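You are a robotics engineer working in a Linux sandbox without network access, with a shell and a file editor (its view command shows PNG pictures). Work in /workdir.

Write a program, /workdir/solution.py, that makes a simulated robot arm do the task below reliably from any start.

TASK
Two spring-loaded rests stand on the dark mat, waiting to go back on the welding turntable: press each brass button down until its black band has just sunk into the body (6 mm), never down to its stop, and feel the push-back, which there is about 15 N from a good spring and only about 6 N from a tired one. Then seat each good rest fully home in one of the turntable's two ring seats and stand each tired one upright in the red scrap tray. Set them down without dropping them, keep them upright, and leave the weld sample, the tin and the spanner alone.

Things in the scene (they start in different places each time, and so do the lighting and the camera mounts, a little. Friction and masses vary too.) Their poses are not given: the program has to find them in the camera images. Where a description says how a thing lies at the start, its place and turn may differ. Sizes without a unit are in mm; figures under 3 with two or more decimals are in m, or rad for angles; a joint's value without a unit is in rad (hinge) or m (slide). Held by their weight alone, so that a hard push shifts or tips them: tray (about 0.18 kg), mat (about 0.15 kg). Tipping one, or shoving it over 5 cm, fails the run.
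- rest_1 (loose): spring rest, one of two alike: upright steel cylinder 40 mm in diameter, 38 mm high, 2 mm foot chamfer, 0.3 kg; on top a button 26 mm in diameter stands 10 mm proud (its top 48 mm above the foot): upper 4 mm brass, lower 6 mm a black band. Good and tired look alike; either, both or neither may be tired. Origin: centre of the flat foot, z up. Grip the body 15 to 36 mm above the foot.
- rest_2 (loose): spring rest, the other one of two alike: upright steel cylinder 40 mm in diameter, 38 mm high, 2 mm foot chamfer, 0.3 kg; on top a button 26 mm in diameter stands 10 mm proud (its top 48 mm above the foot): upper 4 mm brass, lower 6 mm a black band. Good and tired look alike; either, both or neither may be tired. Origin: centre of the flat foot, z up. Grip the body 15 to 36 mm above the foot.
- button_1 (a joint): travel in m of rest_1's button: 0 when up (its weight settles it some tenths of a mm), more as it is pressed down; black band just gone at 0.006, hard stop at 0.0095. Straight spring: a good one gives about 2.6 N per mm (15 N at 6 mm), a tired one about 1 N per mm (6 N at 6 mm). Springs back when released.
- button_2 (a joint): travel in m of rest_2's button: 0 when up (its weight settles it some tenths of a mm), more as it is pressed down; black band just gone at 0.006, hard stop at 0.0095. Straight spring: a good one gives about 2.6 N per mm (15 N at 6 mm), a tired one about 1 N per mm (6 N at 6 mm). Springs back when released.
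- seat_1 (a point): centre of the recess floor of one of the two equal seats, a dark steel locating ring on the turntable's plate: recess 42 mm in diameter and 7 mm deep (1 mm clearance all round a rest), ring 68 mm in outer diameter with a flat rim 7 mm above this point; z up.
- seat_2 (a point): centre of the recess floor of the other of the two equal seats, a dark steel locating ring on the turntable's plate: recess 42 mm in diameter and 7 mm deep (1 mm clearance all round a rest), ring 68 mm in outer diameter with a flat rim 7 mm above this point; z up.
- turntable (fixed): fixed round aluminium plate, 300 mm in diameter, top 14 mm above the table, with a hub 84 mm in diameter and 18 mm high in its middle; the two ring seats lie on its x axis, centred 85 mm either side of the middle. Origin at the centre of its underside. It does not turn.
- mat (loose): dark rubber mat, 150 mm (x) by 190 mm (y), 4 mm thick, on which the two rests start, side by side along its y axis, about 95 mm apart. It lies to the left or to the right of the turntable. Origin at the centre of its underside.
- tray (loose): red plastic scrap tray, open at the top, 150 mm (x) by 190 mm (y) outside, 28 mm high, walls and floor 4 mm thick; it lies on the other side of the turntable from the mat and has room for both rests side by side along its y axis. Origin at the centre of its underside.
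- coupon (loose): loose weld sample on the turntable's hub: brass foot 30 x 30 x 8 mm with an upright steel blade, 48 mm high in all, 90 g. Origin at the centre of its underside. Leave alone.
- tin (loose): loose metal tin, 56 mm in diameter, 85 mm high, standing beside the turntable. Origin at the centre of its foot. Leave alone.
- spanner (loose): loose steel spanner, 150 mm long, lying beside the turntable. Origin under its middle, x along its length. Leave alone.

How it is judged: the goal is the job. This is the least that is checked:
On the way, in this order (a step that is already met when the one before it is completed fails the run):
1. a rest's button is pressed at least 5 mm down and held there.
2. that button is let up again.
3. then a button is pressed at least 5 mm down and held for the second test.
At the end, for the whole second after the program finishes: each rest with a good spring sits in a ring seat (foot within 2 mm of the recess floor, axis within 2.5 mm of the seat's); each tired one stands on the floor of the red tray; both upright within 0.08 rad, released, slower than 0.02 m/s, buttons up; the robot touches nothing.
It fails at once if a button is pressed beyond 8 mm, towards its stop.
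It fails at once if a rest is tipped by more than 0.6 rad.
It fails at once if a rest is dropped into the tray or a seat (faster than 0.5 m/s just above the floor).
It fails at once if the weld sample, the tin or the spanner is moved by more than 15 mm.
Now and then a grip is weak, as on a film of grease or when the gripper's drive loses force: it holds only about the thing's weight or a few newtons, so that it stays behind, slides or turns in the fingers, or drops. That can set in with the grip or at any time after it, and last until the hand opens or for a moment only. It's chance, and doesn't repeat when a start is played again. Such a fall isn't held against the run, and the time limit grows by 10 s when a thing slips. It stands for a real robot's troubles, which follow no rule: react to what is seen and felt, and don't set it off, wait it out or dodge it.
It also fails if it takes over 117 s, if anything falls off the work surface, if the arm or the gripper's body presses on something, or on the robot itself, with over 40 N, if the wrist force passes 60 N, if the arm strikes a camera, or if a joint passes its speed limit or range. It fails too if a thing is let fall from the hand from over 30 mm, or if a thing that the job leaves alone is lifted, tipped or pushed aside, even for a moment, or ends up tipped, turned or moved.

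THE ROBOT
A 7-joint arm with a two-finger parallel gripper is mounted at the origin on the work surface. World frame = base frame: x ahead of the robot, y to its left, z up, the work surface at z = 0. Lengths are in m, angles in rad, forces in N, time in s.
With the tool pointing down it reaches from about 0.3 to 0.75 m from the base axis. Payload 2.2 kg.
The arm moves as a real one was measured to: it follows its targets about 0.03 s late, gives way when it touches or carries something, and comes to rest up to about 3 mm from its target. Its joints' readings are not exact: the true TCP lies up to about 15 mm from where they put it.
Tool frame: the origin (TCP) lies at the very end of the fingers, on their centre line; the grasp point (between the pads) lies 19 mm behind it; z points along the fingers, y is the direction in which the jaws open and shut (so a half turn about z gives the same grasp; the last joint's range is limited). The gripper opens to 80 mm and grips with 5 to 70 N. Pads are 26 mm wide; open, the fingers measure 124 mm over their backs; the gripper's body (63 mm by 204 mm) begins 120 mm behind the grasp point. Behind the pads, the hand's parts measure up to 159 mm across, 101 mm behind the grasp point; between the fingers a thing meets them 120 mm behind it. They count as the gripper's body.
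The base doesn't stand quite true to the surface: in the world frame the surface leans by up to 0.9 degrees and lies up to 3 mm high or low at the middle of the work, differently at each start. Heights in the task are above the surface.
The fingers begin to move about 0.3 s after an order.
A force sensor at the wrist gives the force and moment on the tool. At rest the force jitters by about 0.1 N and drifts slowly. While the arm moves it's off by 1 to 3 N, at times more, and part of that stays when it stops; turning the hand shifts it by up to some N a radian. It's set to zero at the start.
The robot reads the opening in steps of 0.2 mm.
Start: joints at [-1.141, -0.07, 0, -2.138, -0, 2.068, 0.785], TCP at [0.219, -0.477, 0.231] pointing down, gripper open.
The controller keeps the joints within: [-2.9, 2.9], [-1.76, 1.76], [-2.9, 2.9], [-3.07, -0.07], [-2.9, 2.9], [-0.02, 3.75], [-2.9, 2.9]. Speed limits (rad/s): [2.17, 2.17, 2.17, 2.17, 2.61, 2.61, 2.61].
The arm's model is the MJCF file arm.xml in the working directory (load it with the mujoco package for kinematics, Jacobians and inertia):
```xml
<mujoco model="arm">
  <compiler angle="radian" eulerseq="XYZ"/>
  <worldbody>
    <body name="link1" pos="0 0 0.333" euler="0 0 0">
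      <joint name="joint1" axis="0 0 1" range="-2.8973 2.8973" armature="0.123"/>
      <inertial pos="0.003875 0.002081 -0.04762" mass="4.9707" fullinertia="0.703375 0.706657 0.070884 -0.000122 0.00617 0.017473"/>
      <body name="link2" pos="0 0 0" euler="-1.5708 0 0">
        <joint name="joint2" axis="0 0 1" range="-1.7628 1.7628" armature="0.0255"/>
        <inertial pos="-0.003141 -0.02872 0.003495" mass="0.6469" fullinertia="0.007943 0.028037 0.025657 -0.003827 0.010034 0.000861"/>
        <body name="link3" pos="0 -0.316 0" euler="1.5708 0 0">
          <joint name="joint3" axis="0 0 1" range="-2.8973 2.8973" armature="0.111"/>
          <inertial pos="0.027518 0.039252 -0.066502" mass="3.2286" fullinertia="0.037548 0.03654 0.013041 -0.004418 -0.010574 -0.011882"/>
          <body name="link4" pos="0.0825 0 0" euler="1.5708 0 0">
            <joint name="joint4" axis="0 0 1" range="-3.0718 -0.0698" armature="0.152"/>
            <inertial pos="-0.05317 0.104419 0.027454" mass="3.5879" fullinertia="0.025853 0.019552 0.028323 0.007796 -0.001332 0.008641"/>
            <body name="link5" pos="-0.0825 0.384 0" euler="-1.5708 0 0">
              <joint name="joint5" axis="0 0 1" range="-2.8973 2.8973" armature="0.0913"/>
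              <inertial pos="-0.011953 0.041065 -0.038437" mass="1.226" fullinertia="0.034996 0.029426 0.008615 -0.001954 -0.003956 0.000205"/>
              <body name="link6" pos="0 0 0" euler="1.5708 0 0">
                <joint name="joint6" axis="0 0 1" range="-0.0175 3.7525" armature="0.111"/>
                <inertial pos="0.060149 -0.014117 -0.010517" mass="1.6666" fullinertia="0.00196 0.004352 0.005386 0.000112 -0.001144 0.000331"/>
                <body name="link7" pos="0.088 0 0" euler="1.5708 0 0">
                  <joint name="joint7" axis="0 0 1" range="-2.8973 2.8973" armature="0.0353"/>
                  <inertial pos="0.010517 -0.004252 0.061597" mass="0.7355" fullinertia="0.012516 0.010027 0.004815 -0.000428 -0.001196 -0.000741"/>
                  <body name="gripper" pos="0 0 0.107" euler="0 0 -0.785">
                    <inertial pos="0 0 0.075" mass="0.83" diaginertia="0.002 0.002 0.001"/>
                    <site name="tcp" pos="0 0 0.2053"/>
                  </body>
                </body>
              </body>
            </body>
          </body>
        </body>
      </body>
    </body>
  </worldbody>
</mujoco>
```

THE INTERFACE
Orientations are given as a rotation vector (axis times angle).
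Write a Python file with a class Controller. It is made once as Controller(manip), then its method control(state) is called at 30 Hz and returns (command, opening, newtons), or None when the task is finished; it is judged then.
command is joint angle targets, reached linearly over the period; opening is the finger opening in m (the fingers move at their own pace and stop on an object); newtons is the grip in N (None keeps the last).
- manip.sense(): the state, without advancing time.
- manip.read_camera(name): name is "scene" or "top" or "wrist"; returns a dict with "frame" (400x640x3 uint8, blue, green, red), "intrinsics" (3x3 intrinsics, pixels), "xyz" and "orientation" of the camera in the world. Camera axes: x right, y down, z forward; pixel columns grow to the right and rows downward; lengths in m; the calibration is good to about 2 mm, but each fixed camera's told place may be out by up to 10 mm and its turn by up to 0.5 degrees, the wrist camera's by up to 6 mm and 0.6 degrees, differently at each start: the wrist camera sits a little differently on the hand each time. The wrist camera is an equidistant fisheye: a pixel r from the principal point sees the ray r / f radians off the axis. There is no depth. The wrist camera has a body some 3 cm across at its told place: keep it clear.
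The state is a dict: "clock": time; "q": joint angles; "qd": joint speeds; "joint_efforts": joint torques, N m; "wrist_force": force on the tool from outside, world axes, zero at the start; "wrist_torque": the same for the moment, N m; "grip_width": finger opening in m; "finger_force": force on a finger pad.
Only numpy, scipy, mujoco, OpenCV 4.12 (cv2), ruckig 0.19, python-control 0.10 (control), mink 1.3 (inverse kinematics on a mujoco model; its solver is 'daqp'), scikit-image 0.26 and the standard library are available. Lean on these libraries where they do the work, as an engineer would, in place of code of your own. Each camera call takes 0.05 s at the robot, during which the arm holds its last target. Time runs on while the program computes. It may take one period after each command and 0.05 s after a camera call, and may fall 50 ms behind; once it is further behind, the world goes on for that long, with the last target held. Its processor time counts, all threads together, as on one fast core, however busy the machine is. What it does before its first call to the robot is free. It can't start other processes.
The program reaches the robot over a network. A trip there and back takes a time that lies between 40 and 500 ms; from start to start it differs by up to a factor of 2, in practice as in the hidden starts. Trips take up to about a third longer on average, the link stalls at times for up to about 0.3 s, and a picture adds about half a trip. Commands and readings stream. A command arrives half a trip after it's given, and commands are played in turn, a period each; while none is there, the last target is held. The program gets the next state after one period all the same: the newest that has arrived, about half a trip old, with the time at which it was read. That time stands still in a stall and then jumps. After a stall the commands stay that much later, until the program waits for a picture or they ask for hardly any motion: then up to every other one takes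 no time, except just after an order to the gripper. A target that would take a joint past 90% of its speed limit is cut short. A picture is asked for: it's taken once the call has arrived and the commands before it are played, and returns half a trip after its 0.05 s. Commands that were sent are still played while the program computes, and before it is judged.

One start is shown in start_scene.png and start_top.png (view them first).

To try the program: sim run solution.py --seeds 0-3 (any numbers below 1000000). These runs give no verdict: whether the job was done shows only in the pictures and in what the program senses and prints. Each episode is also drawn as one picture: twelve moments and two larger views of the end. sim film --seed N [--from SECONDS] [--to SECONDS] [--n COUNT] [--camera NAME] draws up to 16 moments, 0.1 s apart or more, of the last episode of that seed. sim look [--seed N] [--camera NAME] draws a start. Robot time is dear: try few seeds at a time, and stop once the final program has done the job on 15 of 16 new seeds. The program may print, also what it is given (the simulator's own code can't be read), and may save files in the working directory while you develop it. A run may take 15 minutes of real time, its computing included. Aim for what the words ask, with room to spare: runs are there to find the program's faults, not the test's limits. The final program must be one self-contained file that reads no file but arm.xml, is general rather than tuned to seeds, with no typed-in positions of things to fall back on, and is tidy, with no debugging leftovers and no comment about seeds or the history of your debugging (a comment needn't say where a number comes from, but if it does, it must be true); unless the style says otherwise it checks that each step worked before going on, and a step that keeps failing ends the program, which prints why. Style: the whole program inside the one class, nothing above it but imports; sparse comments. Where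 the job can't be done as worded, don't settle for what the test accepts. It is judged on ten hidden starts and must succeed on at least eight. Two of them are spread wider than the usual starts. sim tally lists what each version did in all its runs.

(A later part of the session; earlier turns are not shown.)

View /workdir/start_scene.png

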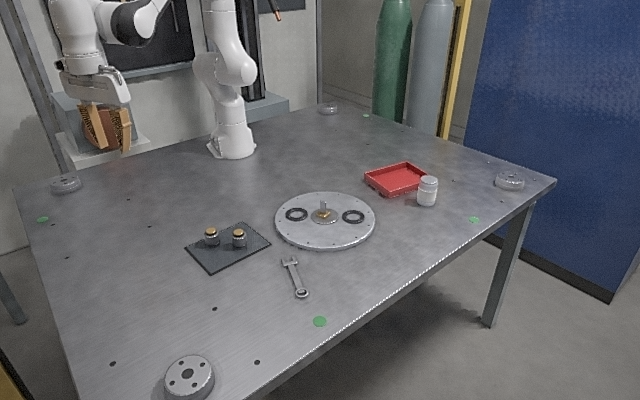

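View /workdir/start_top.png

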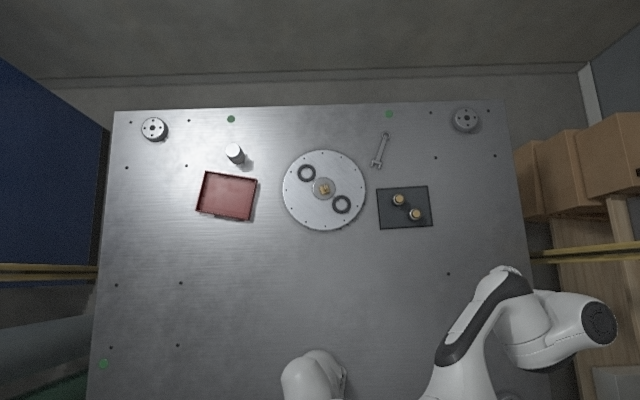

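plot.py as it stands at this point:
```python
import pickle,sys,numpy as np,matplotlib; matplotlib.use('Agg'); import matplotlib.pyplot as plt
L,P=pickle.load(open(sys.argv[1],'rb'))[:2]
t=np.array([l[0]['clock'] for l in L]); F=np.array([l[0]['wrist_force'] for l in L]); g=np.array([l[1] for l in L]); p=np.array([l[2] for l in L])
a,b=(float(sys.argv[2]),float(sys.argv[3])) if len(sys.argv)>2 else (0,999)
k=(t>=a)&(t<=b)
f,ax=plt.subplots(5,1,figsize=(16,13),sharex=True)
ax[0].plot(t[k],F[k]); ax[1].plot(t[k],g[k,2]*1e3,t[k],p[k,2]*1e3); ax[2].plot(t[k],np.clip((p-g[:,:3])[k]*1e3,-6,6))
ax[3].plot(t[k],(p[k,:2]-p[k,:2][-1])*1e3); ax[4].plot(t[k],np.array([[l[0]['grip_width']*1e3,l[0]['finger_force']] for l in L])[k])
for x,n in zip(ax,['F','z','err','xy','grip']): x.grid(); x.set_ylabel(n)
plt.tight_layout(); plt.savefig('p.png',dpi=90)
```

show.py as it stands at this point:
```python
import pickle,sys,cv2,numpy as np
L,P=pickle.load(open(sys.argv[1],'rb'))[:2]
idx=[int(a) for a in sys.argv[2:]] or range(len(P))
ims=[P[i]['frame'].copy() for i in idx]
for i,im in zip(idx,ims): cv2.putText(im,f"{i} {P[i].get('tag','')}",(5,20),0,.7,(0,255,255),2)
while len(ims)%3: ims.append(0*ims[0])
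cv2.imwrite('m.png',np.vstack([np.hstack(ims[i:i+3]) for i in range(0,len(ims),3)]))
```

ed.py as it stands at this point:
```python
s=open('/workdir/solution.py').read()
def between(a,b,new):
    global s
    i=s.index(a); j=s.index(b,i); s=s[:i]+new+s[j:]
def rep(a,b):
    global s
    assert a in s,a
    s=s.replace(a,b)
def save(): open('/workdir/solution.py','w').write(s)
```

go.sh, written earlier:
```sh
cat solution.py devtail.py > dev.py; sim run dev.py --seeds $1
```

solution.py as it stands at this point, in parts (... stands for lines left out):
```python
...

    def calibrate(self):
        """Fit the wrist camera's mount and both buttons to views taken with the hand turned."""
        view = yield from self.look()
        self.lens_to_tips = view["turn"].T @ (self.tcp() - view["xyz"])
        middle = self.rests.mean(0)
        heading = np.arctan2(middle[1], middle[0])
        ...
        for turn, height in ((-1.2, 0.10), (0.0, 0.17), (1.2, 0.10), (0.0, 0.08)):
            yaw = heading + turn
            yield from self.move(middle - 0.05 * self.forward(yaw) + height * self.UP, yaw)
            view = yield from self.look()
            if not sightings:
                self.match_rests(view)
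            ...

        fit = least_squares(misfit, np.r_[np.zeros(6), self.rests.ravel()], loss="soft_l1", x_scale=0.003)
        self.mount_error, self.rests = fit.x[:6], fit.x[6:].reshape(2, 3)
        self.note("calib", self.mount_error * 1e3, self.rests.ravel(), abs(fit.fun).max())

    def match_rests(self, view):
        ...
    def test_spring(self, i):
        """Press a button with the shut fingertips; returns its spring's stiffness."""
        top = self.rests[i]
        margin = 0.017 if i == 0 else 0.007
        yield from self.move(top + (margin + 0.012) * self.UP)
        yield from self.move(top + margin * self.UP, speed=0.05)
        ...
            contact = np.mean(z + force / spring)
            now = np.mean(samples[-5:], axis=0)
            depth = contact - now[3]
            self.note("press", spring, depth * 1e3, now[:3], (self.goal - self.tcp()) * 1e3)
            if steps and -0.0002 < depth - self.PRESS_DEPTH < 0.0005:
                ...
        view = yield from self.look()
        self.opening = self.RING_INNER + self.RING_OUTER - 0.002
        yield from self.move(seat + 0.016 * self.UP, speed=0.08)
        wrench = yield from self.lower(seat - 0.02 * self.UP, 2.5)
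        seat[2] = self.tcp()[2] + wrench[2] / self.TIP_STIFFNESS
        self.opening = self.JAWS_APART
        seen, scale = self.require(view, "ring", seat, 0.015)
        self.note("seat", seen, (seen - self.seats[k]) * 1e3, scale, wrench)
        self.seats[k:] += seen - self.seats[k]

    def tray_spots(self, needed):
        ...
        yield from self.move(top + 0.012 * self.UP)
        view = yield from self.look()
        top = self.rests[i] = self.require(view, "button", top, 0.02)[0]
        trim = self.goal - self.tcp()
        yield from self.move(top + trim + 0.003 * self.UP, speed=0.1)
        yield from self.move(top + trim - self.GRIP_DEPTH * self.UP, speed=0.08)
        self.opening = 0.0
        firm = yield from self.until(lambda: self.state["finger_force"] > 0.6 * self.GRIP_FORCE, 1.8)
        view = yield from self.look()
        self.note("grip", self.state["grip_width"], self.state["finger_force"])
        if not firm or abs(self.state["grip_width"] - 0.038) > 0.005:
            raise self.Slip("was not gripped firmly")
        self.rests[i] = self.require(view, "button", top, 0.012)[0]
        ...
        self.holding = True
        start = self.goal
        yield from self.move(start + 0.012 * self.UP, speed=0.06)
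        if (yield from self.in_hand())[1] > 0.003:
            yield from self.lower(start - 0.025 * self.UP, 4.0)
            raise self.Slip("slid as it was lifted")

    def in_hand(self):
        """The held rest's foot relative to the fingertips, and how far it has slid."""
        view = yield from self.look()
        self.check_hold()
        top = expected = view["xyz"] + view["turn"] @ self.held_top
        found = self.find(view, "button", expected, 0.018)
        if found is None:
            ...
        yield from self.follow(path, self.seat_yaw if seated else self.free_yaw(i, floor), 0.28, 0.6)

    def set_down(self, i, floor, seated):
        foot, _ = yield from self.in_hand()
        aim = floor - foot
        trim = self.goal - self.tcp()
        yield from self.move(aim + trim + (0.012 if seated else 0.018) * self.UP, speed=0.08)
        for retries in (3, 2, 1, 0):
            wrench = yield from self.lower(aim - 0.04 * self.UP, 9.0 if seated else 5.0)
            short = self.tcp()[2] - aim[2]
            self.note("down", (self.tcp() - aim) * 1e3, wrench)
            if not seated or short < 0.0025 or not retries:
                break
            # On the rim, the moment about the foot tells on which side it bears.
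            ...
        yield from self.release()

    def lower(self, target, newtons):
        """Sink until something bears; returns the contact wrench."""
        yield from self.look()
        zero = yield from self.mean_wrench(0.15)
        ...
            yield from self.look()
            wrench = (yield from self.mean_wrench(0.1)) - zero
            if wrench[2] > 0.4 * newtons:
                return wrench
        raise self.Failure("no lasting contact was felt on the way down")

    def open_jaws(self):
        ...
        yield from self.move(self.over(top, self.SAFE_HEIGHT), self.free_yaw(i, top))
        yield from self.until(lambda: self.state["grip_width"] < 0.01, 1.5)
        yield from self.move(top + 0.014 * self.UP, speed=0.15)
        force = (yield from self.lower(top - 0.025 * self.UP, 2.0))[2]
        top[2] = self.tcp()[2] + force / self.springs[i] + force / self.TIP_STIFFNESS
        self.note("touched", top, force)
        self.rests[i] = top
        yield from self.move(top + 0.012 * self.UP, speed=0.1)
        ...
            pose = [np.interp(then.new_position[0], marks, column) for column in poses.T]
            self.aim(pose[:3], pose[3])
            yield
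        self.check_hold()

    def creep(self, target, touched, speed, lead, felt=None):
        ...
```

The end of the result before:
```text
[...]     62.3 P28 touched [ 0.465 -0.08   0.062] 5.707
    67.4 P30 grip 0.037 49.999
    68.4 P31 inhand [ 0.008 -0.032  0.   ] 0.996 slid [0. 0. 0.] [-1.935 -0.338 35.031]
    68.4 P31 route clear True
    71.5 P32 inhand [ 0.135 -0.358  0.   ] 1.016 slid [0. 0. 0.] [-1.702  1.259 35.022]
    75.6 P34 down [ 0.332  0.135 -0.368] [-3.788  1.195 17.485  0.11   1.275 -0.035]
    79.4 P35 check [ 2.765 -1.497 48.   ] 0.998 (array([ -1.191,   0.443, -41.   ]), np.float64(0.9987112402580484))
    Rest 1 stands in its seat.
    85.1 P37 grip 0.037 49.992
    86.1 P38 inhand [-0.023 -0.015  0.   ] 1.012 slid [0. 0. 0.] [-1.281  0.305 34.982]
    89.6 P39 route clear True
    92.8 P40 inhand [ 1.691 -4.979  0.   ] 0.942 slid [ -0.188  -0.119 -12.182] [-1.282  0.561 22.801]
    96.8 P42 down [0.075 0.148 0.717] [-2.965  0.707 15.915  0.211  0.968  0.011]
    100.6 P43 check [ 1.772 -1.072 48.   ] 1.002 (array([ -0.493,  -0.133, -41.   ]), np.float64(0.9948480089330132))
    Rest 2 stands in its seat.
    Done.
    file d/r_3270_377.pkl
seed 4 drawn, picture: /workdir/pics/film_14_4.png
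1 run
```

```bash
cd /workdir; python plot.py d/r_3262_249.pkl 72 76.3; python show.py d/r_3262_249.pkl 32 33 34 35 36 37 38
```

View /workdir/p.png

View /workdir/m.png

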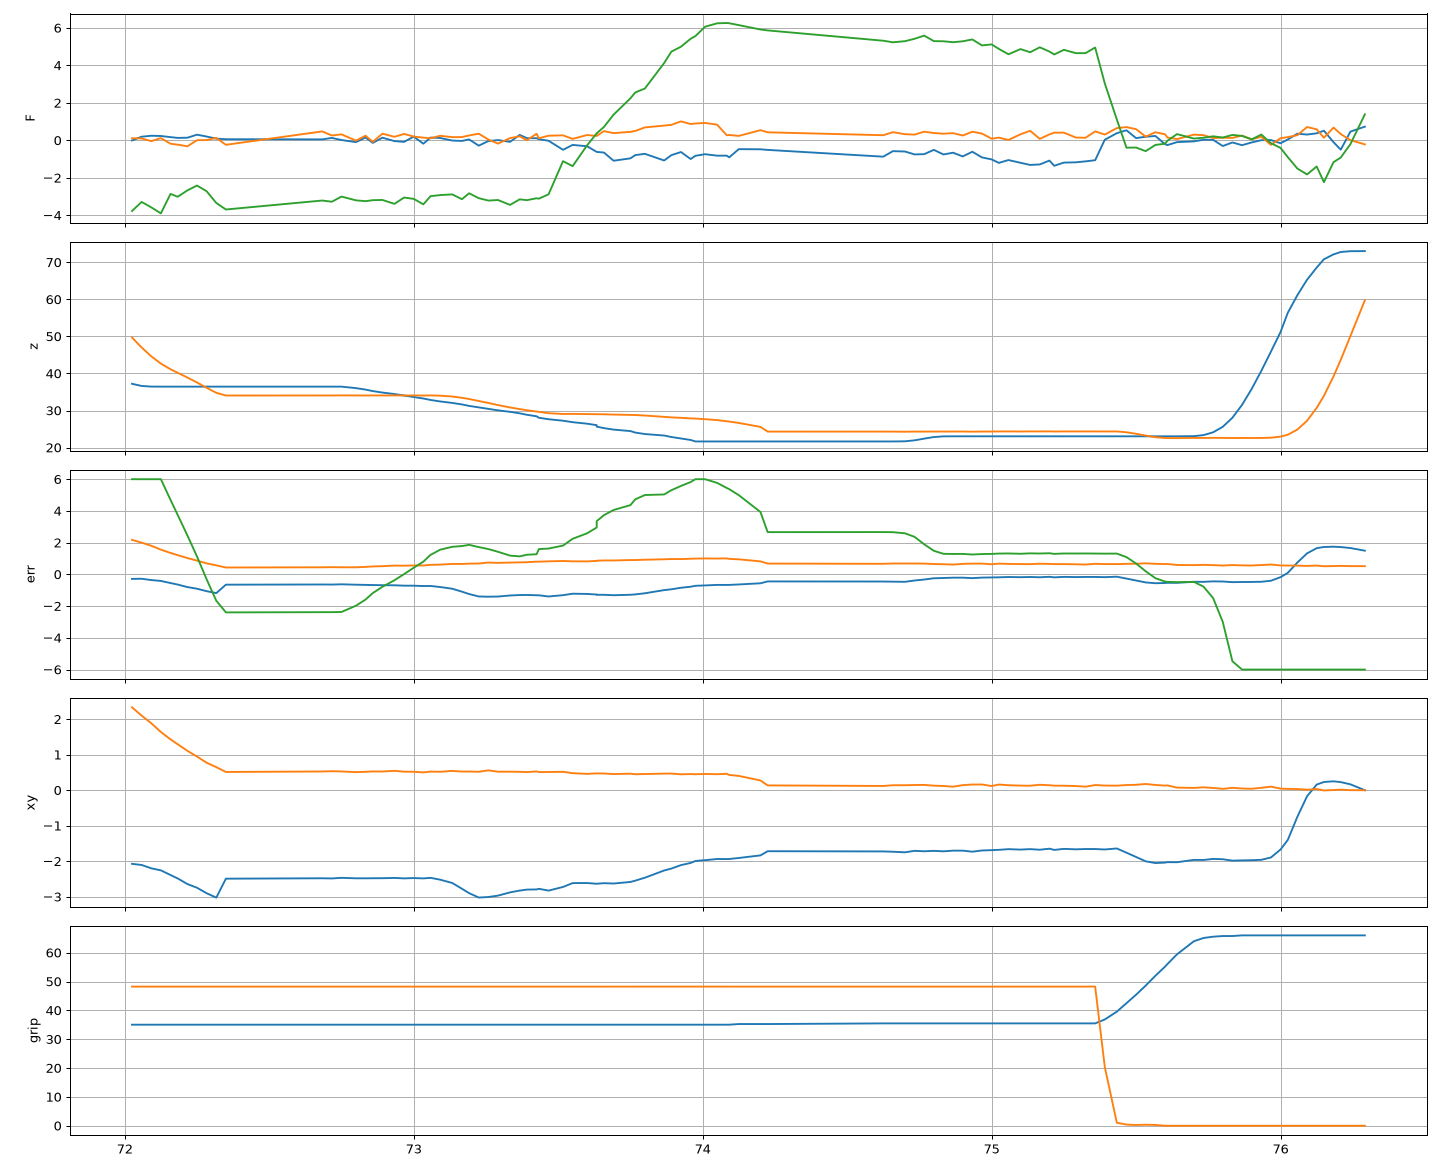

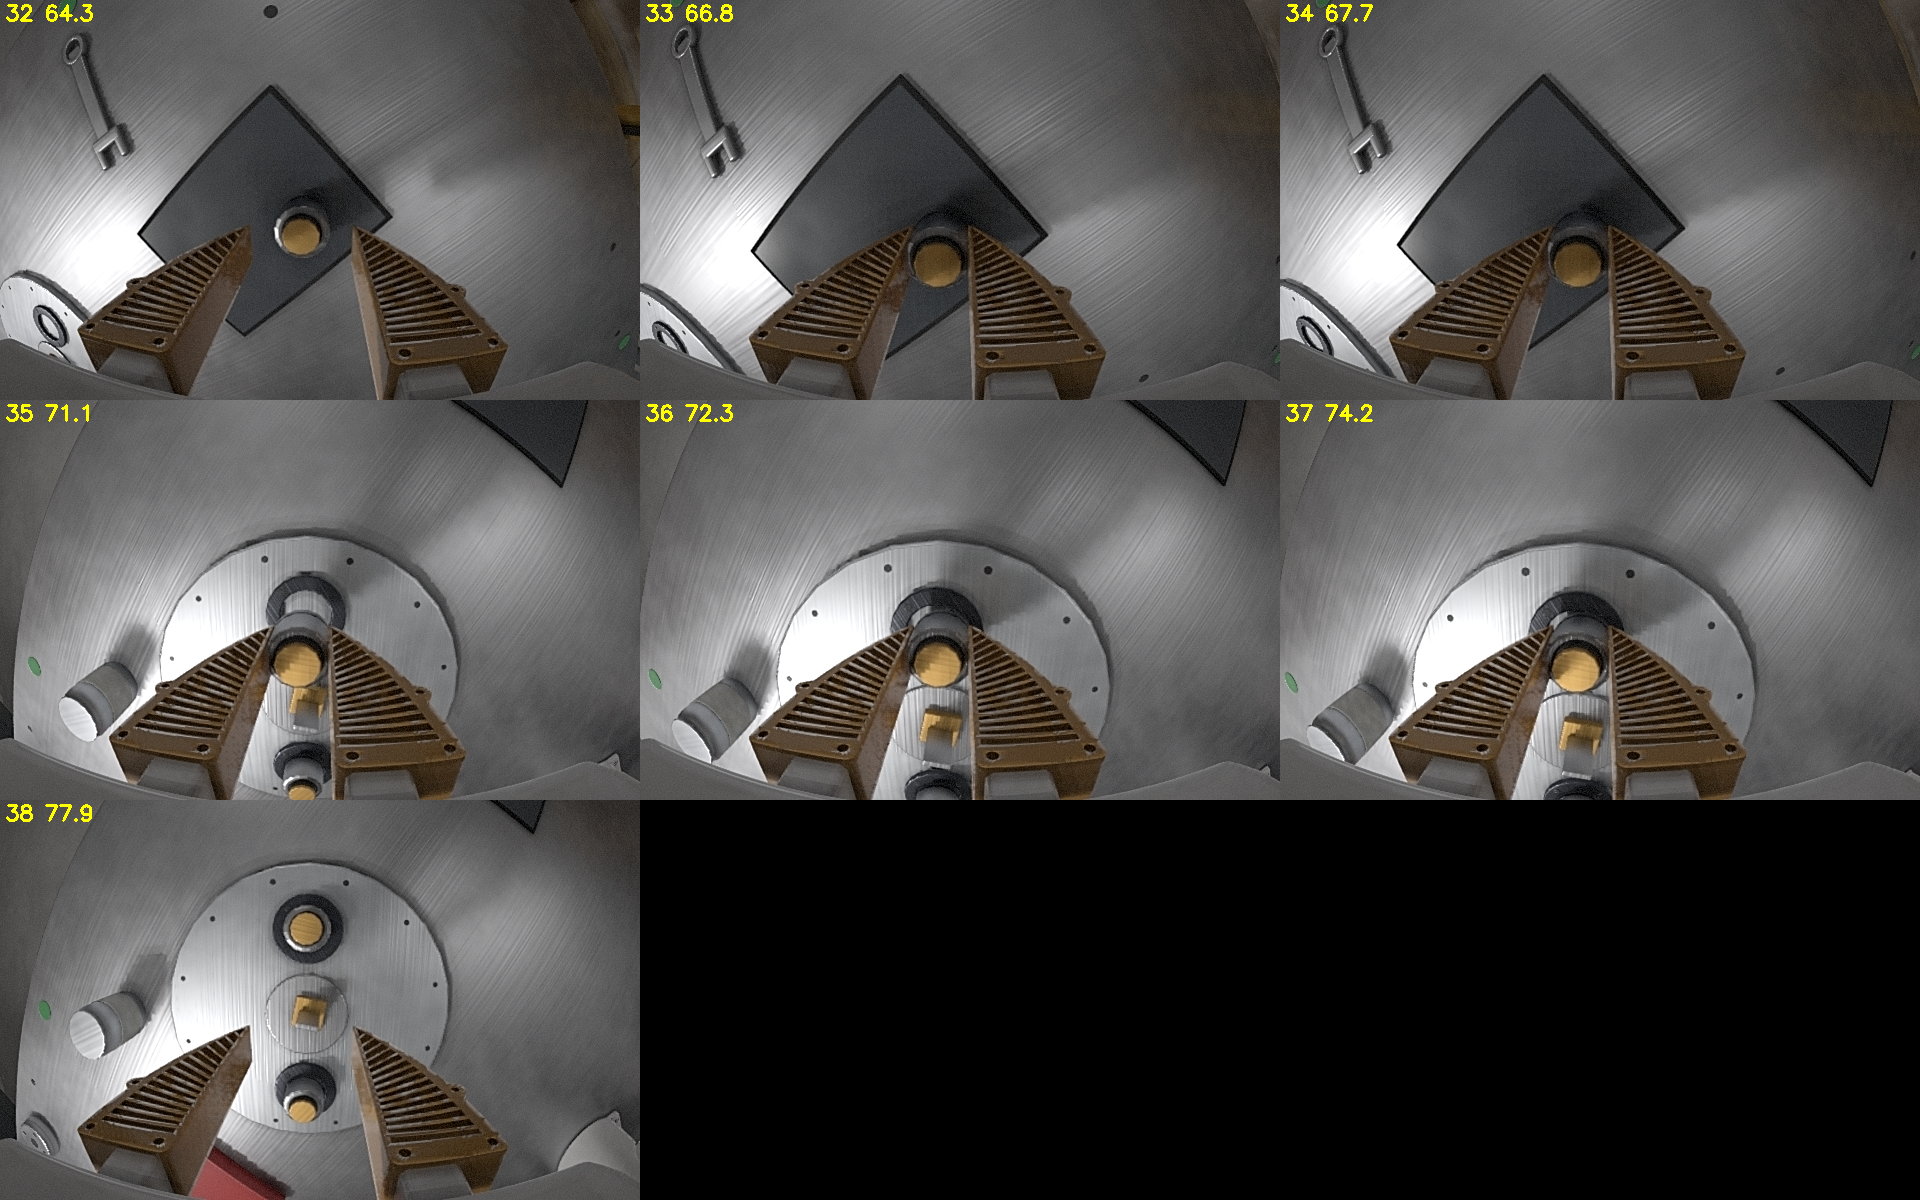

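```bash
cd /workdir; python - <<'E'
from ed import *
rep("margin = 0.017 if","margin = 0.02 if")
rep('abs(self.state["grip_width"] - 0.038) > 0.005','not 0.031 < self.state["grip_width"] < 0.043')
rep("        if (yield from self.in_hand())[1] > 0.003:","        if self.in_hand((yield from self.look()))[1] > 0.003:")
rep("    def in_hand(self):","    def in_hand(self, view):")
rep("        view = yield from self.look()\n        self.check_hold()\n","        self.check_hold()\n")
rep("foot, _ = yield from self.in_hand()","foot, _ = self.in_hand((yield from self.look()))")
rep("wrench = yield from self.lower(seat","wrench, _ = yield from self.lower(seat")
rep("force = (yield from self.lower(top - 0.025 * self.UP, 2.0))[2]\n        top[2] = self.tcp()[2] + force / self.springs[i] + force / self.TIP_STIFFNESS",
    "wrench, _ = yield from self.lower(top - 0.025 * self.UP, 2.0)\n        top[2] = self.tcp()[2] + wrench[2] / self.springs[i] + wrench[2] / self.TIP_STIFFNESS")
rep('top, force)','top, wrench[2])')
rep("""            wrench = yield from self.lower(aim - 0.04 * self.UP, 9.0 if seated else 5.0)
            short = self.tcp()[2] - aim[2]
""","""            wrench, view = yield from self.lower(aim - 0.04 * self.UP, 9.0 if seated else 5.0)
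            foot, _ = self.in_hand(view)
            short = (self.tcp() + foot - floor)[2]
""")
rep("(self.tcp() - aim) * 1e3, wrench","(self.tcp() + foot - floor) * 1e3, wrench")
rep("short < 0.0025","short < 0.003")
rep("returns the contact wrench.","returns the contact wrench and a picture.")
rep("""            yield from self.look()
            wrench = (yield""","""            view = yield from self.look()
            wrench = (yield""")
rep("                return wrench\n","                return wrench, view\n")
rep('''        self.note("seat", seen, (seen - self.seats[k]) * 1e3, scale, wrench)
        self.seats[k:] += seen - self.seats[k]''','''        self.note("seat", seen, (seen - self.seats[k]) * 1e3, wrench)
        self.seats[k:] += seen - self.seats[k]''')
rep('seen, scale = self.require(view, "ring", seat, 0.015)','seen, _ = self.require(view, "ring", seat, 0.015)')
rep("        trim = self.goal - self.tcp()\n        yield from self.move(top + trim + 0.003","        trim = self.goal - self.tcp()  # the arm comes to rest a little off its target\n        yield from self.move(top + trim + 0.003")
save()
E
cp solution.py src.py; sed -i 's#/workdir/solution.py#/workdir/src.py#g' ed.py; sed -i 's/cat solution.py/cat src.py/' go.sh
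cat > strip.py <<'E'
import re
s=open('src.py').read()
s=s[:s.index("\n    def note(")]
s=''.join(l for l in s.splitlines(True) if 'self.note(' not in l and 'tin_score' not in l)
open('solution.py','w').write(s)
E
python strip.py; cat solution.py; awk 'length>118' solution.py
```

```text
import cv2
import mink
import mujoco
import numpy as np
import ruckig
from scipy.ndimage import gaussian_filter1d
from scipy.optimize import least_squares
from scipy.spatial.transform import Rotation
from skimage.graph import route_through_array


class Controller:
    """Tests two spring rests by feel, then seats the good ones and scraps the tired ones.

    Places are kept in the frame the joint readings give; a rest's place is its button's top.
    The job is a generator that yields once per control period.
    """

    DT = 1 / 30
    UP = np.array([0.0, 0.0, 1.0])
    AREA = (np.array([0.2, -0.66]), np.array([0.9, 0.66]))

    REST_HEIGHT, BUTTON_RADIUS = 0.048, 0.013
    RING_INNER, RING_OUTER, RING_HEIGHT, SEAT_PITCH = 0.021, 0.034, 0.007, 0.170
    PLATE_HEIGHT, MAT_HEIGHT, TRAY_FLOOR, TRAY_HEIGHT = 0.014, 0.004, 0.004, 0.028
    PLATE_RADIUS, TIN_RADIUS, TIN_HEIGHT = 0.15, 0.028, 0.085

    PRESS_DEPTH = 0.006
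    GOOD_SPRING = 1700.0  # N/m, between a tired and a good one
    TIP_STIFFNESS, ARM_STIFFNESS = 18000.0, 3200.0  # N/m; the joint readings show only the arm's give
    GRIP_DEPTH = 0.035  # fingertips below the button's top
    GRIP_FORCE, JAWS_APART = 50.0, 0.066
    SAFE_HEIGHT = 0.125  # fingertips above the table, clear of everything
    CARRY_HEIGHT = 0.068  # foot above the table, so that a slip is only a short fall

    class Failure(Exception):
        """The job cannot go on."""

    class Slip(Exception):
        """The grip did not hold, and the rest still stands where it stood."""

    class Fall(Slip):
        """The rest has left the hand."""

    def __init__(self, manip):
        self.manip = manip
        self.model = mujoco.MjModel.from_xml_path("arm.xml")
        self.data = mujoco.MjData(self.model)
        self.config = mink.Configuration(self.model)
        self.tcp_task = mink.FrameTask("tcp", "site", 1.0, 1.0)
        self.posture = mink.PostureTask(self.model, cost=[0, 0, 0.05, 0, 0, 0, 0])
        self.posture.set_target(np.zeros(7))
        self.state = manip.sense()
        self.q = np.array(self.state["q"])
        self.goal = self.tcp()
        axes = self.data.site_xmat[0].reshape(3, 3)
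        self.yaw = np.arctan2(axes[1, 0], axes[0, 0])
        self.opening = 0.0
        self.holding = False
        self.mount_error = np.zeros(6)
        self.springs = []
        self.job = self.run()

    def control(self, state):
        self.state = state
        try:
            next(self.job)
        except StopIteration:
            return None
        except self.Failure as reason:
            print(f"Stopped: {reason}")
            return None
        return self.q, self.opening, self.GRIP_FORCE

    # The job

    def run(self):
        yield from self.survey()
        yield from self.calibrate()
        for i in range(2):
            self.springs.append((yield from self.test_spring(i)))
        good = [spring > self.GOOD_SPRING for spring in self.springs]
        seats = yield from self.inspect_turntable(sum(good))
        spots = self.tray_spots(2 - sum(good))
        for i in range(2):
            yield from self.deliver(i, (seats if good[i] else spots).pop(0), good[i])
        print("Done.")

    def survey(self):
        """Rough places of everything from the fixed cameras."""
        for attempt in range(3):
            if attempt == 1:
                # The arm may be hiding something: swing it away from the work.
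                yield from self.move(Rotation.from_euler("z", -0.45).apply(self.goal), self.yaw - 0.45)
            top = self.picture("top")
            self.seats = self.find_seats(top)
            if self.seats is None:
                continue
            self.hub = self.seats.mean(0)
            buttons = self.peaks(top, "button", *self.AREA, self.MAT_HEIGHT + self.REST_HEIGHT, 8)
            self.rests = self.best_pair([b for b in buttons if self.gap(b[0], self.hub) > 0.16], 0.055, 0.15)
            self.tray = self.find_tray(top)
            if self.rests is not None and self.tray is not None:
                self.tin = self.find_tin([top, self.picture("scene")])
                return
        raise self.Failure("the seats, the rests and the tray were not all found")

    def calibrate(self):
        """Fit the wrist camera's mount and both buttons to views taken with the hand turned."""
        view = yield from self.look()
        self.lens_to_tips = view["turn"].T @ (self.tcp() - view["xyz"])
        middle = self.rests.mean(0)
        heading = np.arctan2(middle[1], middle[0])
        sightings = []
        for turn, height in ((-1.2, 0.10), (0.0, 0.17), (1.2, 0.10), (0.0, 0.08)):
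            yaw = heading + turn
            yield from self.move(middle - 0.05 * self.forward(yaw) + height * self.UP, yaw)
            view = yield from self.look()
            if not sightings:
                self.match_rests(view)
            for i in range(2):
                seen = self.find(view, "button", self.rests[i], 0.025)
                if seen is not None:
                    distance = np.linalg.norm(self.by_size(view, *seen) - view["xyz"])
                    sightings.append((view, i, self.project(view, seen[0]), distance))
        if min(sum(s[1] == i for s in sightings) for i in range(2)) < 3:
            raise self.Failure("the wrist camera did not see both buttons often enough")

        def misfit(x):
            self.mount_error, tops = x[:6], x[6:].reshape(2, 3)
            errors = [x[:3] / 0.003, x[3:6] / 0.005]
            for view, i, pixel, distance in sightings:
                errors.append((self.project(view, tops[i]) - pixel) / 0.3)
                errors.append([(np.linalg.norm(tops[i] - self.camera(view)[0]) - distance) / 0.012])
            return np.concatenate(errors)

        fit = least_squares(misfit, np.r_[np.zeros(6), self.rests.ravel()], loss="soft_l1", x_scale=0.003)
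        self.mount_error, self.rests = fit.x[:6], fit.x[6:].reshape(2, 3)

    def match_rests(self, view):
        """Carry the fixed camera's estimate of the rests over to the arm's frame."""
        middle = self.rests.mean(0)
        found = self.peaks(view, "button", middle[:2] - 0.11, middle[:2] + 0.11, middle[2], 5)
        spacing = self.gap(*self.rests)
        pair = self.best_pair(found, spacing - 0.015, spacing + 0.015)
        if pair is None:
            raise self.Failure("the wrist camera does not see the two rests")
        self.rests = np.array(sorted(pair, key=lambda top: self.gap(top, self.hub)))

    def test_spring(self, i):
        """Press a button with the shut fingertips; returns its spring's stiffness."""
        top = self.rests[i]
        margin = 0.02 if i == 0 else 0.007
        yield from self.move(top + (margin + 0.012) * self.UP)
        yield from self.move(top + margin * self.UP, speed=0.05)
        view = yield from self.look()
        zero = yield from self.mean_wrench()
        samples = []

        def push():
            force = self.state["wrist_force"] - zero[:3]
            if force[2] < 0.6:
                samples.clear()
            else:
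                samples.append(np.r_[force, self.tcp()[2] + force[2] / self.TIP_STIFFNESS])
            return force[2]

        steps = []
        for _ in range(8):
            if not samples:
                yield from self.creep(top - 0.016 * self.UP, lambda: push() > 1.3, 0.008, 0.003)
            yield from self.look()
            for _ in range(5):
                yield
                push()
            if len(samples) < 5:
                samples.clear()
                continue
            force, z = np.array(samples)[:, 2:].T
            if force[-1] > 22:
                yield from self.move(self.goal + 0.03 * self.UP, speed=0.05)
                raise self.Failure(f"button {i + 1} does not yield")
            spring = np.clip(-np.polyfit(z, force, 1)[0], 700, 3500)
            contact = np.mean(z + force / spring)
            now = np.mean(samples[-5:], axis=0)
            depth = contact - now[3]
            if steps and -0.0002 < depth - self.PRESS_DEPTH < 0.0005:
                break
            # The arm gives as well: the first step shows how much further than the button it must be sent.
            steps.append((self.goal[2], now[3]))
            sent, sunk = np.subtract(steps[0], steps[-1])
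            gear = np.clip(sent / sunk, 1.0, 1 + spring / 1400) if sunk > 0.0005 else 1.2
            step = np.clip((self.PRESS_DEPTH + 0.0001 - depth) * gear, -0.002, 0.007 if sent else 0.0045)
            # Giving way sideways keeps the push along the button's axis.
            for _ in self.move(self.goal + np.r_[now[:2] / self.ARM_STIFFNESS, -step], speed=0.01):
                yield
                push()
        else:
            yield from self.move(self.goal + 0.03 * self.UP, speed=0.05)
            raise self.Failure(f"button {i + 1} could not be pressed to its test depth")
        held = (yield from self.mean_wrench(0.8))[2] - zero[2]
        yield from self.move(np.r_[top[:2], contact + 0.02], speed=0.06)
        verdict = "good" if held / depth > self.GOOD_SPRING else "tired"
        print(f"Rest {i + 1}: {held:.1f} N at {depth * 1e3:.1f} mm, {verdict}.")
        if i == 0:
            # Turning the hand cannot show how high the camera sits on it; this touch does.
            self.mount_error[:3] += view["turn"].T @ self.UP * (contact - top[2])
            self.rests[:, 2] += contact - top[2]
        self.rests[i, 2] = contact
        return held / depth

    def inspect_turntable(self, needed):
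        """Find both seats with the wrist camera, and measure the needed ones closely."""
        self.levels = [self.rests.mean(0) - (self.MAT_HEIGHT + self.REST_HEIGHT) * self.UP]
        self.seats = np.array(sorted(self.seats, key=lambda s: self.gap(s, self.levels[0])))
        along = self.seats[0] - self.seats[1]
        least = np.arctan2(self.hub[1], self.hub[0]) - 1.3
        self.seat_yaw = least + (np.arctan2(along[1], along[0]) - least) % np.pi
        self.opening = self.JAWS_APART
        for k in range(max(needed, 1)):
            yield from self.rise()
            yield from self.move(self.over(self.seats[k], self.SAFE_HEIGHT), self.seat_yaw)
            view = yield from self.look()
            seen, scale = self.require(view, "ring", self.seats[k], 0.045)
            self.seats[k:] += self.by_size(view, seen, scale) - self.seats[k]
            if k < needed:
                yield from self.measure_seat(k)
        shift = self.seats.mean(0) - self.hub
        if abs(self.gap(*self.seats) - self.SEAT_PITCH) > 0.015:
            raise self.Failure("the measured seats do not fit the turntable")
        self.hub, self.tin, self.tray[0] = self.hub + shift, self.tin + shift, self.tray[0] + shift
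        self.levels.append(self.hub - (self.PLATE_HEIGHT + self.RING_HEIGHT) * self.UP)
        return [seat - self.RING_HEIGHT * self.UP for seat in self.seats[:needed][::-1]]

    def measure_seat(self, k):
        """A close picture gives the line of sight to a seat, and touching its rim the height."""
        seat = self.seats[k].copy()
        yield from self.move(seat + 0.035 * self.UP)
        view = yield from self.look()
        self.opening = self.RING_INNER + self.RING_OUTER - 0.002
        yield from self.move(seat + 0.016 * self.UP, speed=0.08)
        wrench, _ = yield from self.lower(seat - 0.02 * self.UP, 2.5)
        seat[2] = self.tcp()[2] + wrench[2] / self.TIP_STIFFNESS
        self.opening = self.JAWS_APART
        seen, _ = self.require(view, "ring", seat, 0.015)
        self.seats[k:] += seen - self.seats[k]

    def tray_spots(self, needed):
        centre, along = self.tray
        sides = (-1, 1) if needed == 2 else (0,)
        spots = [self.over(centre + side * 0.038 * along, self.TRAY_FLOOR) for side in sides]
        return sorted(spots, key=lambda s: -self.gap(s, self.hub))

    def deliver(self, i, floor, seated):
        """Bring rest i to stand on the given floor point, picking it up again if need be."""
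        for _ in range(5):
            try:
                yield from self.pick(i)
                yield from self.carry(i, floor, seated)
                yield from self.set_down(i, floor, seated)
                if (yield from self.in_place(i, floor, seated)):
                    print(f"Rest {i + 1} stands in {'its seat' if seated else 'the tray'}.")
                    return
                print(f"Rest {i + 1} is not in its place.")
            except self.Slip as slip:
                print(f"Rest {i + 1} {slip}.")
                yield from self.release()
                if not isinstance(slip, self.Fall):
                    continue
            yield from self.find_again(i)
        raise self.Failure(f"rest {i + 1} could not be put in its place")

    def pick(self, i):
        top = self.rests[i]
        if self.gap(self.goal, top) > 0.01:
            yield from self.rise()
            yield from self.move(self.over(top, self.SAFE_HEIGHT), self.free_yaw(i, top))
        yield from self.move(top + 0.012 * self.UP)
        view = yield from self.look()
        top = self.rests[i] = self.require(view, "button", top, 0.02)[0]
        trim = self.goal - self.tcp()  # the arm comes to rest a little off its target
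        yield from self.move(top + trim + 0.003 * self.UP, speed=0.1)
        yield from self.move(top + trim - self.GRIP_DEPTH * self.UP, speed=0.08)
        self.opening = 0.0
        firm = yield from self.until(lambda: self.state["finger_force"] > 0.6 * self.GRIP_FORCE, 1.8)
        view = yield from self.look()
        if not firm or not 0.031 < self.state["grip_width"] < 0.043:
            raise self.Slip("was not gripped firmly")
        self.rests[i] = self.require(view, "button", top, 0.012)[0]
        self.held_top = view["turn"].T @ (self.rests[i] - view["xyz"])
        self.holding = True
        start = self.goal
        yield from self.move(start + 0.012 * self.UP, speed=0.06)
        if self.in_hand((yield from self.look()))[1] > 0.003:
            yield from self.lower(start - 0.025 * self.UP, 4.0)
            raise self.Slip("slid as it was lifted")

    def in_hand(self, view):
        """The held rest's foot relative to the fingertips, and how far it has slid."""
        self.check_hold()
        top = expected = view["xyz"] + view["turn"] @ self.held_top
        found = self.find(view, "button", expected, 0.018)
        if found is None:
            top = expected - 0.03 * self.UP
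        elif self.gap(found[0], expected) > 0.0006:
            # A rest that has moved in the picture is taken to have slid along the fingers.
            eye, ahead = self.camera(view)[0], self.forward(self.yaw)
            sight = found[0] - eye
            top = eye + sight * ((expected - eye) @ ahead) / (sight @ ahead)
        tips = view["xyz"] + view["turn"] @ self.lens_to_tips
        return top - tips - self.REST_HEIGHT * self.UP, abs(top[2] - expected[2])

    def carry(self, i, floor, seated):
        route, clear = self.route(i, self.goal, floor)
< truncated lines 315-411 >
...n = (last - first)[:2]
        share = np.clip((point[:2] - first[:2]) @ run / max(run @ run, 1e-6), 0, 1)
        return np.r_[point[:2], first[2] + share * (last[2] - first[2]) + height]

    def clearance(self, i, points):
        """Distance of points from the tall things other than rest i."""
        things = ((self.hub, 0.03), (self.tin, self.TIN_RADIUS), (self.rests[1 - i], 0.02))
        return np.min([np.linalg.norm(points[..., :2] - c[:2], axis=-1) - r for c, r in things], axis=0)

    def free_yaw(self, i, point):
        """The hand's turn, nearest the natural one, that leaves the fingers room."""
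        turns = np.linspace(-1.2, 1.2, 17)
        yaws = np.arctan2(point[1], point[0]) + turns
        jaws = 0.05 * np.c_[-np.sin(yaws), np.cos(yaws)]
        room = np.minimum(self.clearance(i, point[:2] + jaws), self.clearance(i, point[:2] - jaws))
        return yaws[np.argmax(np.minimum(room, 0.05) - 0.005 * abs(turns))]

    def route(self, i, start, end):
        """A smooth way round the tall things that shuns the plate's edge, and whether it clears them."""
        cell = 0.008
        grid = self.grid(*self.AREA, cell)
        reach = np.linalg.norm(grid, axis=-1)
        cost = 1 + 12 * np.exp(-np.clip(self.clearance(i, grid) - 0.03, -0.01, 1) / 0.015)
        cost += 1.5 * np.exp(-((np.linalg.norm(grid - self.hub[:2], axis=-1) - self.PLATE_RADIUS) / 0.025) ** 2)
        cost += 100 * ((reach < 0.33) | (reach > 0.77))
        ends = [tuple(np.round((p[:2] - self.AREA[0]) / cell).astype(int)) for p in (start, end)]
        cells = np.array(route_through_array(cost, *ends)[0])
        path = np.vstack([start[:2], self.AREA[0] + cell * cells[1:-1], end[:2]])
        padded = np.pad(path, ((16, 16), (0, 0)), "reflect", reflect_type="odd")
        path = gaussian_filter1d(padded, 3.5, axis=0)[16:-16]
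        room = self.clearance(i, path)
        return path, room.min() > min(0.05, room[0] - 0.003, room[-1] - 0.003)

    # Motion

    def tcp(self):
        self.data.qpos[:] = self.state["q"]
        mujoco.mj_kinematics(self.model, self.data)
        return self.data.site_xpos[0].copy()

    def sensor(self):
        self.tcp()
        return self.data.body("link7").xpos.copy()

    def aim(self, position, yaw):
        self.goal, self.yaw = np.array(position), yaw
        turn = mink.SO3.from_z_radians(yaw) @ mink.SO3.from_x_radians(np.pi)
        self.tcp_task.set_target(mink.SE3.from_rotation_and_translation(turn, self.goal))
        self.config.update(self.q)
        for _ in range(2):
            step = mink.solve_ik(self.config, [self.tcp_task, self.posture], 1.0, "daqp", 1e-8)
            self.config.integrate_inplace(step, 1.0)
        self.q = self.config.q

    def move(self, target, yaw=None, speed=0.5):
        """Go to a point, swinging round the base."""
        ends = [(np.hypot(x, y), np.arctan2(y, x), z) for x, y, z in (self.goal, target)]
        reach, heading, z = np.linspace(*ends, 60).T
        path = np.c_[reach * np.cos(heading), reach * np.sin(heading), z]
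        yield from self.follow(path, self.yaw if yaw is None else yaw, speed, 1.3)

    def rise(self):
        above = self.over(self.goal, self.SAFE_HEIGHT)
        if above[2] > self.goal[2] + 0.002:
            yield from self.move(above)

    def follow(self, path, yaw, speed, acceleration):
        """Run along a path while turning the hand; brakes if the held rest is lost."""
        poses = np.c_[path, np.linspace(self.yaw, yaw, len(path))]
        steps = np.linalg.norm(np.diff(poses, axis=0) * [1, 1, 1, 0.35], axis=1)
        marks = np.r_[0, np.cumsum(steps + 1e-9)]
        planner, now, then = ruckig.Ruckig(1, self.DT), ruckig.InputParameter(1), ruckig.OutputParameter(1)
        now.target_position = [marks[-1]]
        now.max_velocity, now.max_acceleration, now.max_jerk = [speed], [acceleration], [5 * acceleration]
        result = ruckig.Result.Working
        while result == ruckig.Result.Working:
            if self.lost():
                now.control_interface = ruckig.ControlInterface.Velocity
                now.max_acceleration, now.max_jerk = [1.5], [10.0]
            result = planner.update(now, then)
            then.pass_to_input(now)
            pose = [np.interp(then.new_position[0], marks, column) for column in poses.T]
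            self.aim(pose[:3], pose[3])
            yield
        self.check_hold()

    def creep(self, target, touched, speed, lead, felt=None):
        """Sink over the target until touched(), never far ahead of where the arm is known to be."""
        sag = self.tcp()[2] - self.goal[2]
        for _ in range(round(12 / self.DT)):
            self.check_hold()
            if touched():
                return
            here, goal = self.tcp(), self.goal.copy()
            if here[2] < target[2]:
                break
            if here[2] - sag - goal[2] < lead:
                goal[2] -= speed * self.DT
            sideways = np.zeros(2) if felt is None else felt()[:2]
            if np.linalg.norm(sideways) > 1.5:
                goal[:2] += 1.2 * sideways / self.ARM_STIFFNESS * self.DT
                target = here * [1, 1, 0] + target[2] * self.UP
            else:
                goal[:2] += 1.0 * (target - here)[:2] * self.DT
            self.aim(goal, self.yaw)
            yield
        raise self.Failure("nothing was felt where a contact was due")

    def lost(self):
        return self.holding and self.state["grip_width"] < 0.018

    def check_hold(self):
        if self.lost():
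            raise self.Fall("fell from the hand")

    def until(self, condition, seconds):
        for _ in range(round(seconds / self.DT)):
            if condition():
                return True
            yield
        return False

    def mean_wrench(self, seconds=0.2):
        readings = []
        for _ in range(round(seconds / self.DT)):
            yield
            readings.append(np.r_[self.state["wrist_force"], self.state["wrist_torque"]])
        return np.mean(readings, axis=0)

    def forward(self, yaw):
        return np.array([np.cos(yaw), np.sin(yaw), 0.0])

    def circle(self, count):
        return np.array([self.forward(2 * np.pi * k / count) for k in range(count)])

    def gap(self, a, b):
        return np.linalg.norm(a[:2] - b[:2])

    # Vision

    def look(self):
        """A wrist picture of the arm at rest; waiting for it also brings the state up to date."""
        for _ in range(6):
            yield
        view = self.picture("wrist")
        self.state = self.manip.sense()
        return view

    def picture(self, name):
        view = dict(self.manip.read_camera(name))
        blue, green, red = cv2.split(view["frame"].astype(np.float32))
        view["wrist"] = name == "wrist"
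        view["turn"] = Rotation.from_rotvec(view["orientation"]).as_matrix()
        view["light"] = np.log((blue + green + red) / 3 + 10)
        view["brass"] = (np.minimum(red, green) - blue) / 100
        view["red"] = (red - np.maximum(green, blue)) / (red + 20)
        return view

    def camera(self, view):
        error = self.mount_error * view["wrist"]
        return view["xyz"] + view["turn"] @ error[:3], view["turn"] @ cv2.Rodrigues(error[3:])[0]

    def project(self, view, points):
        eye, turn = self.camera(view)
        local = (points - eye) @ turn
        if view["wrist"]:
            off_axis = np.linalg.norm(local[..., :2], axis=-1, keepdims=True) + 1e-12
            flat = local[..., :2] / off_axis * np.arctan2(off_axis, local[..., 2:])
        else:
            flat = local[..., :2] / np.maximum(local[..., 2:], 1e-3)
        return flat * np.diag(view["intrinsics"])[:2] + view["intrinsics"][:2, 2]

    def sample(self, view, channel, points):
        pixels = self.project(view, points).astype(np.float32)
        return cv2.remap(view[channel], pixels, None, cv2.INTER_LINEAR, borderMode=cv2.BORDER_REPLICATE)

    def grid(self, low, high, cell):
        return np.dstack(np.meshgrid(*(np.arange(a, b, cell) for a, b in zip(low, high)), indexing="ij"))

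    def plane(self, low, high, z, cell=0.002):
        return np.pad(self.grid(low, high, cell), ((0, 0), (0, 0), (0, 1)), constant_values=z)

    def peaks(self, view, kind, low, high, z, count):
        """The likeliest places of rings or buttons on a level plane, with their scores."""
        points = self.plane(low - 0.046, high + 0.046, z)
        image = self.sample(view, "light" if kind == "ring" else "brass", points)
        radius = 2 * np.hypot(*np.mgrid[-22:23, -22:23])

        def band(inner_mm, outer_mm):
            mask = ((radius >= inner_mm) & (radius < outer_mm)).astype(np.float32)
            return cv2.filter2D(image, -1, mask / mask.sum())

        if kind == "ring":
            score = np.minimum(band(0, 16), band(38, 44)) - band(23, 32)
        else:
            score = np.minimum(band(0, 7), band(7, 12)) - band(15, 20)
        score, points = score[23:-23, 23:-23].copy(), points[23:-23, 23:-23]
        found = []
        for _ in range(count):
            _, best, _, (column, row) = cv2.minMaxLoc(score)
            if best > 0.03:
                found.append((points[row, column], best))
            cv2.circle(score, (column, row), 14, 0, -1)
        return found

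    def best_pair(self, found, nearest, farthest):
        pairs = [(min(a[1], b[1]), a[0], b[0]) for k, a in enumerate(found) for b in found[:k]
                 if nearest < self.gap(a[0], b[0]) < farthest]
        return np.array(max(pairs, key=lambda p: p[0])[1:]) if pairs else None

    def find(self, view, kind, guess, spread):
        """A ring or button near the guess: its centre if on the guess's level, and its size there."""
        for spot, _ in self.peaks(view, kind, guess[:2] - spread, guess[:2] + spread, guess[2], 2):
            first = self.fit_outline(view, kind, spot)
            if first is not None:
                return self.fit_outline(view, kind, first[0])
        return None

    def require(self, view, kind, guess, spread):
        found = self.find(view, kind, guess, spread)
        if found is None:
            raise self.Failure(f"the wrist camera does not see the {kind} where it should be")
        return found

    def fit_outline(self, view, kind, centre):
        """Fit the known circles to the edges near them; None if too few edges agree."""
        outward = self.circle(72)
        channel, wall, circles = {
            "ring": ("light", self.RING_HEIGHT, [(self.RING_OUTER, 1), (self.RING_INNER, -1)]),
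            "rim": ("light", self.RING_HEIGHT, [(self.RING_OUTER, 1)]),
            "button": ("brass", 0.0, [(self.BUTTON_RADIUS, -1)]),
        }[kind]
        pitch, half = 0.0002, 55
        offsets = pitch * np.arange(-half, half + 1)
        facing = outward @ (self.camera(view)[0] - centre)
        edges, design = [], []
        for radius, sign in circles:
            # Where a ring's wall faces the camera, its outline runs along the wall's foot.
            drop = wall * (sign * (facing - radius) > 0)
            base = centre - drop[:, None] * self.UP
            profile = self.sample(view, channel, base[:, None] + outward[:, None] * (radius + offsets)[:, None])
            edges.append(sign * gaussian_filter1d(profile, 2.0, axis=1, order=1))
            design.append(np.c_[outward[:, :2], np.full(len(outward), radius)])
        edges, design = np.vstack(edges), np.vstack(design)
        rows = np.arange(len(edges))
        shifts, sizes = np.arange(-0.005, 0.0051, 0.0005), np.arange(-0.165, 0.121, 0.015)
        trials = np.stack(np.meshgrid(shifts, shifts, sizes), -1).reshape(-1, 3)
        columns = np.clip(np.rint(trials @ design.T / pitch).astype(int) + half, 0, 2 * half)
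        fit = trials[np.tanh(edges / 0.04)[rows, columns].sum(1).argmax()]
        for _ in range(6):
            near = np.exp(-0.5 * ((offsets - (design @ fit)[:, None]) / 0.0006) ** 2)
            weights = near * np.clip(edges, 0, None) ** 2 + 1e-12
            measured = weights @ offsets / weights.sum(1)
            sharp = (edges * near).max(1) > 0.008
            if sharp.mean() < 0.55:
                return None
            trust = sharp / np.hypot(1, (design @ fit - measured) / 0.0002)
            fit = np.linalg.lstsq(design * trust[:, None], measured * trust)[0]
        return centre + np.r_[fit[:2], 0], 1 + fit[2]

    def by_size(self, view, seen, scale):
        """Move a sighting along its line of sight to where its circle has the true size."""
        eye = self.camera(view)[0]
        return eye + (seen - eye) / scale

    def find_seats(self, view):
        rings = self.peaks(view, "ring", *self.AREA, self.PLATE_HEIGHT + self.RING_HEIGHT, 5)
        return self.best_pair(rings, self.SEAT_PITCH - 0.015, self.SEAT_PITCH + 0.015)

    def find_tray(self, view):
        """The tray's centre and the direction of its long side."""
        points = self.plane(*self.AREA, self.TRAY_HEIGHT)
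        mask = cv2.morphologyEx((self.sample(view, "red", points) > 0.15).astype(np.uint8),
                                cv2.MORPH_CLOSE, np.ones((5, 5), np.uint8))
        outlines = cv2.findContours(mask, cv2.RETR_EXTERNAL, cv2.CHAIN_APPROX_SIMPLE)[0]
        for outline in sorted(outlines, key=cv2.contourArea, reverse=True):
            box = cv2.boxPoints(cv2.minAreaRect(outline))[:, ::-1] * 0.002 + self.AREA[0]
            short, long = sorted(np.diff(box[:3], axis=0), key=np.linalg.norm)
            if abs(np.linalg.norm(short) - 0.15) < 0.025 and abs(np.linalg.norm(long) - 0.19) < 0.025:
                return [np.r_[box.mean(0), 0], np.r_[long / np.linalg.norm(long), 0]]
        return None

    def find_tin(self, views):
        """The place beside the turntable where all views show a circle the size of the tin's lid."""
        points = self.plane(self.hub[:2] - 0.42, self.hub[:2] + 0.42, self.TIN_HEIGHT)
        rows, columns = np.mgrid[-18:19, -18:19]
        rim = np.exp(-0.5 * (np.hypot(rows, columns) - self.TIN_RADIUS / 0.002) ** 2)
        twice = 2 * np.arctan2(rows, columns)
        score = 1
        for view in views:
            seats = self.find_seats(view)
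            shift = 0 if seats is None else seats.mean(0) - self.hub
            image = cv2.GaussianBlur(self.sample(view, "light", points + shift), None, 1.0)
            down, across = np.gradient(image)
            norm = down ** 2 + across ** 2 + 0.01 ** 2
            aligned = (cv2.filter2D((across ** 2 - down ** 2) / norm, -1, rim * np.cos(twice))
                       + cv2.filter2D(2 * across * down / norm, -1, rim * np.sin(twice))) / rim.sum()
            score = score * cv2.dilate(aligned.clip(0.1), np.ones((7, 7), np.uint8))
        for centre, radius in ((self.hub, 0.17), (self.rests[0], 0.045), (self.rests[1], 0.045)):
            score[np.linalg.norm(points[..., :2] - centre[:2], axis=-1) < radius] = 0
        return points[np.unravel_index(score.argmax(), score.shape)]
```

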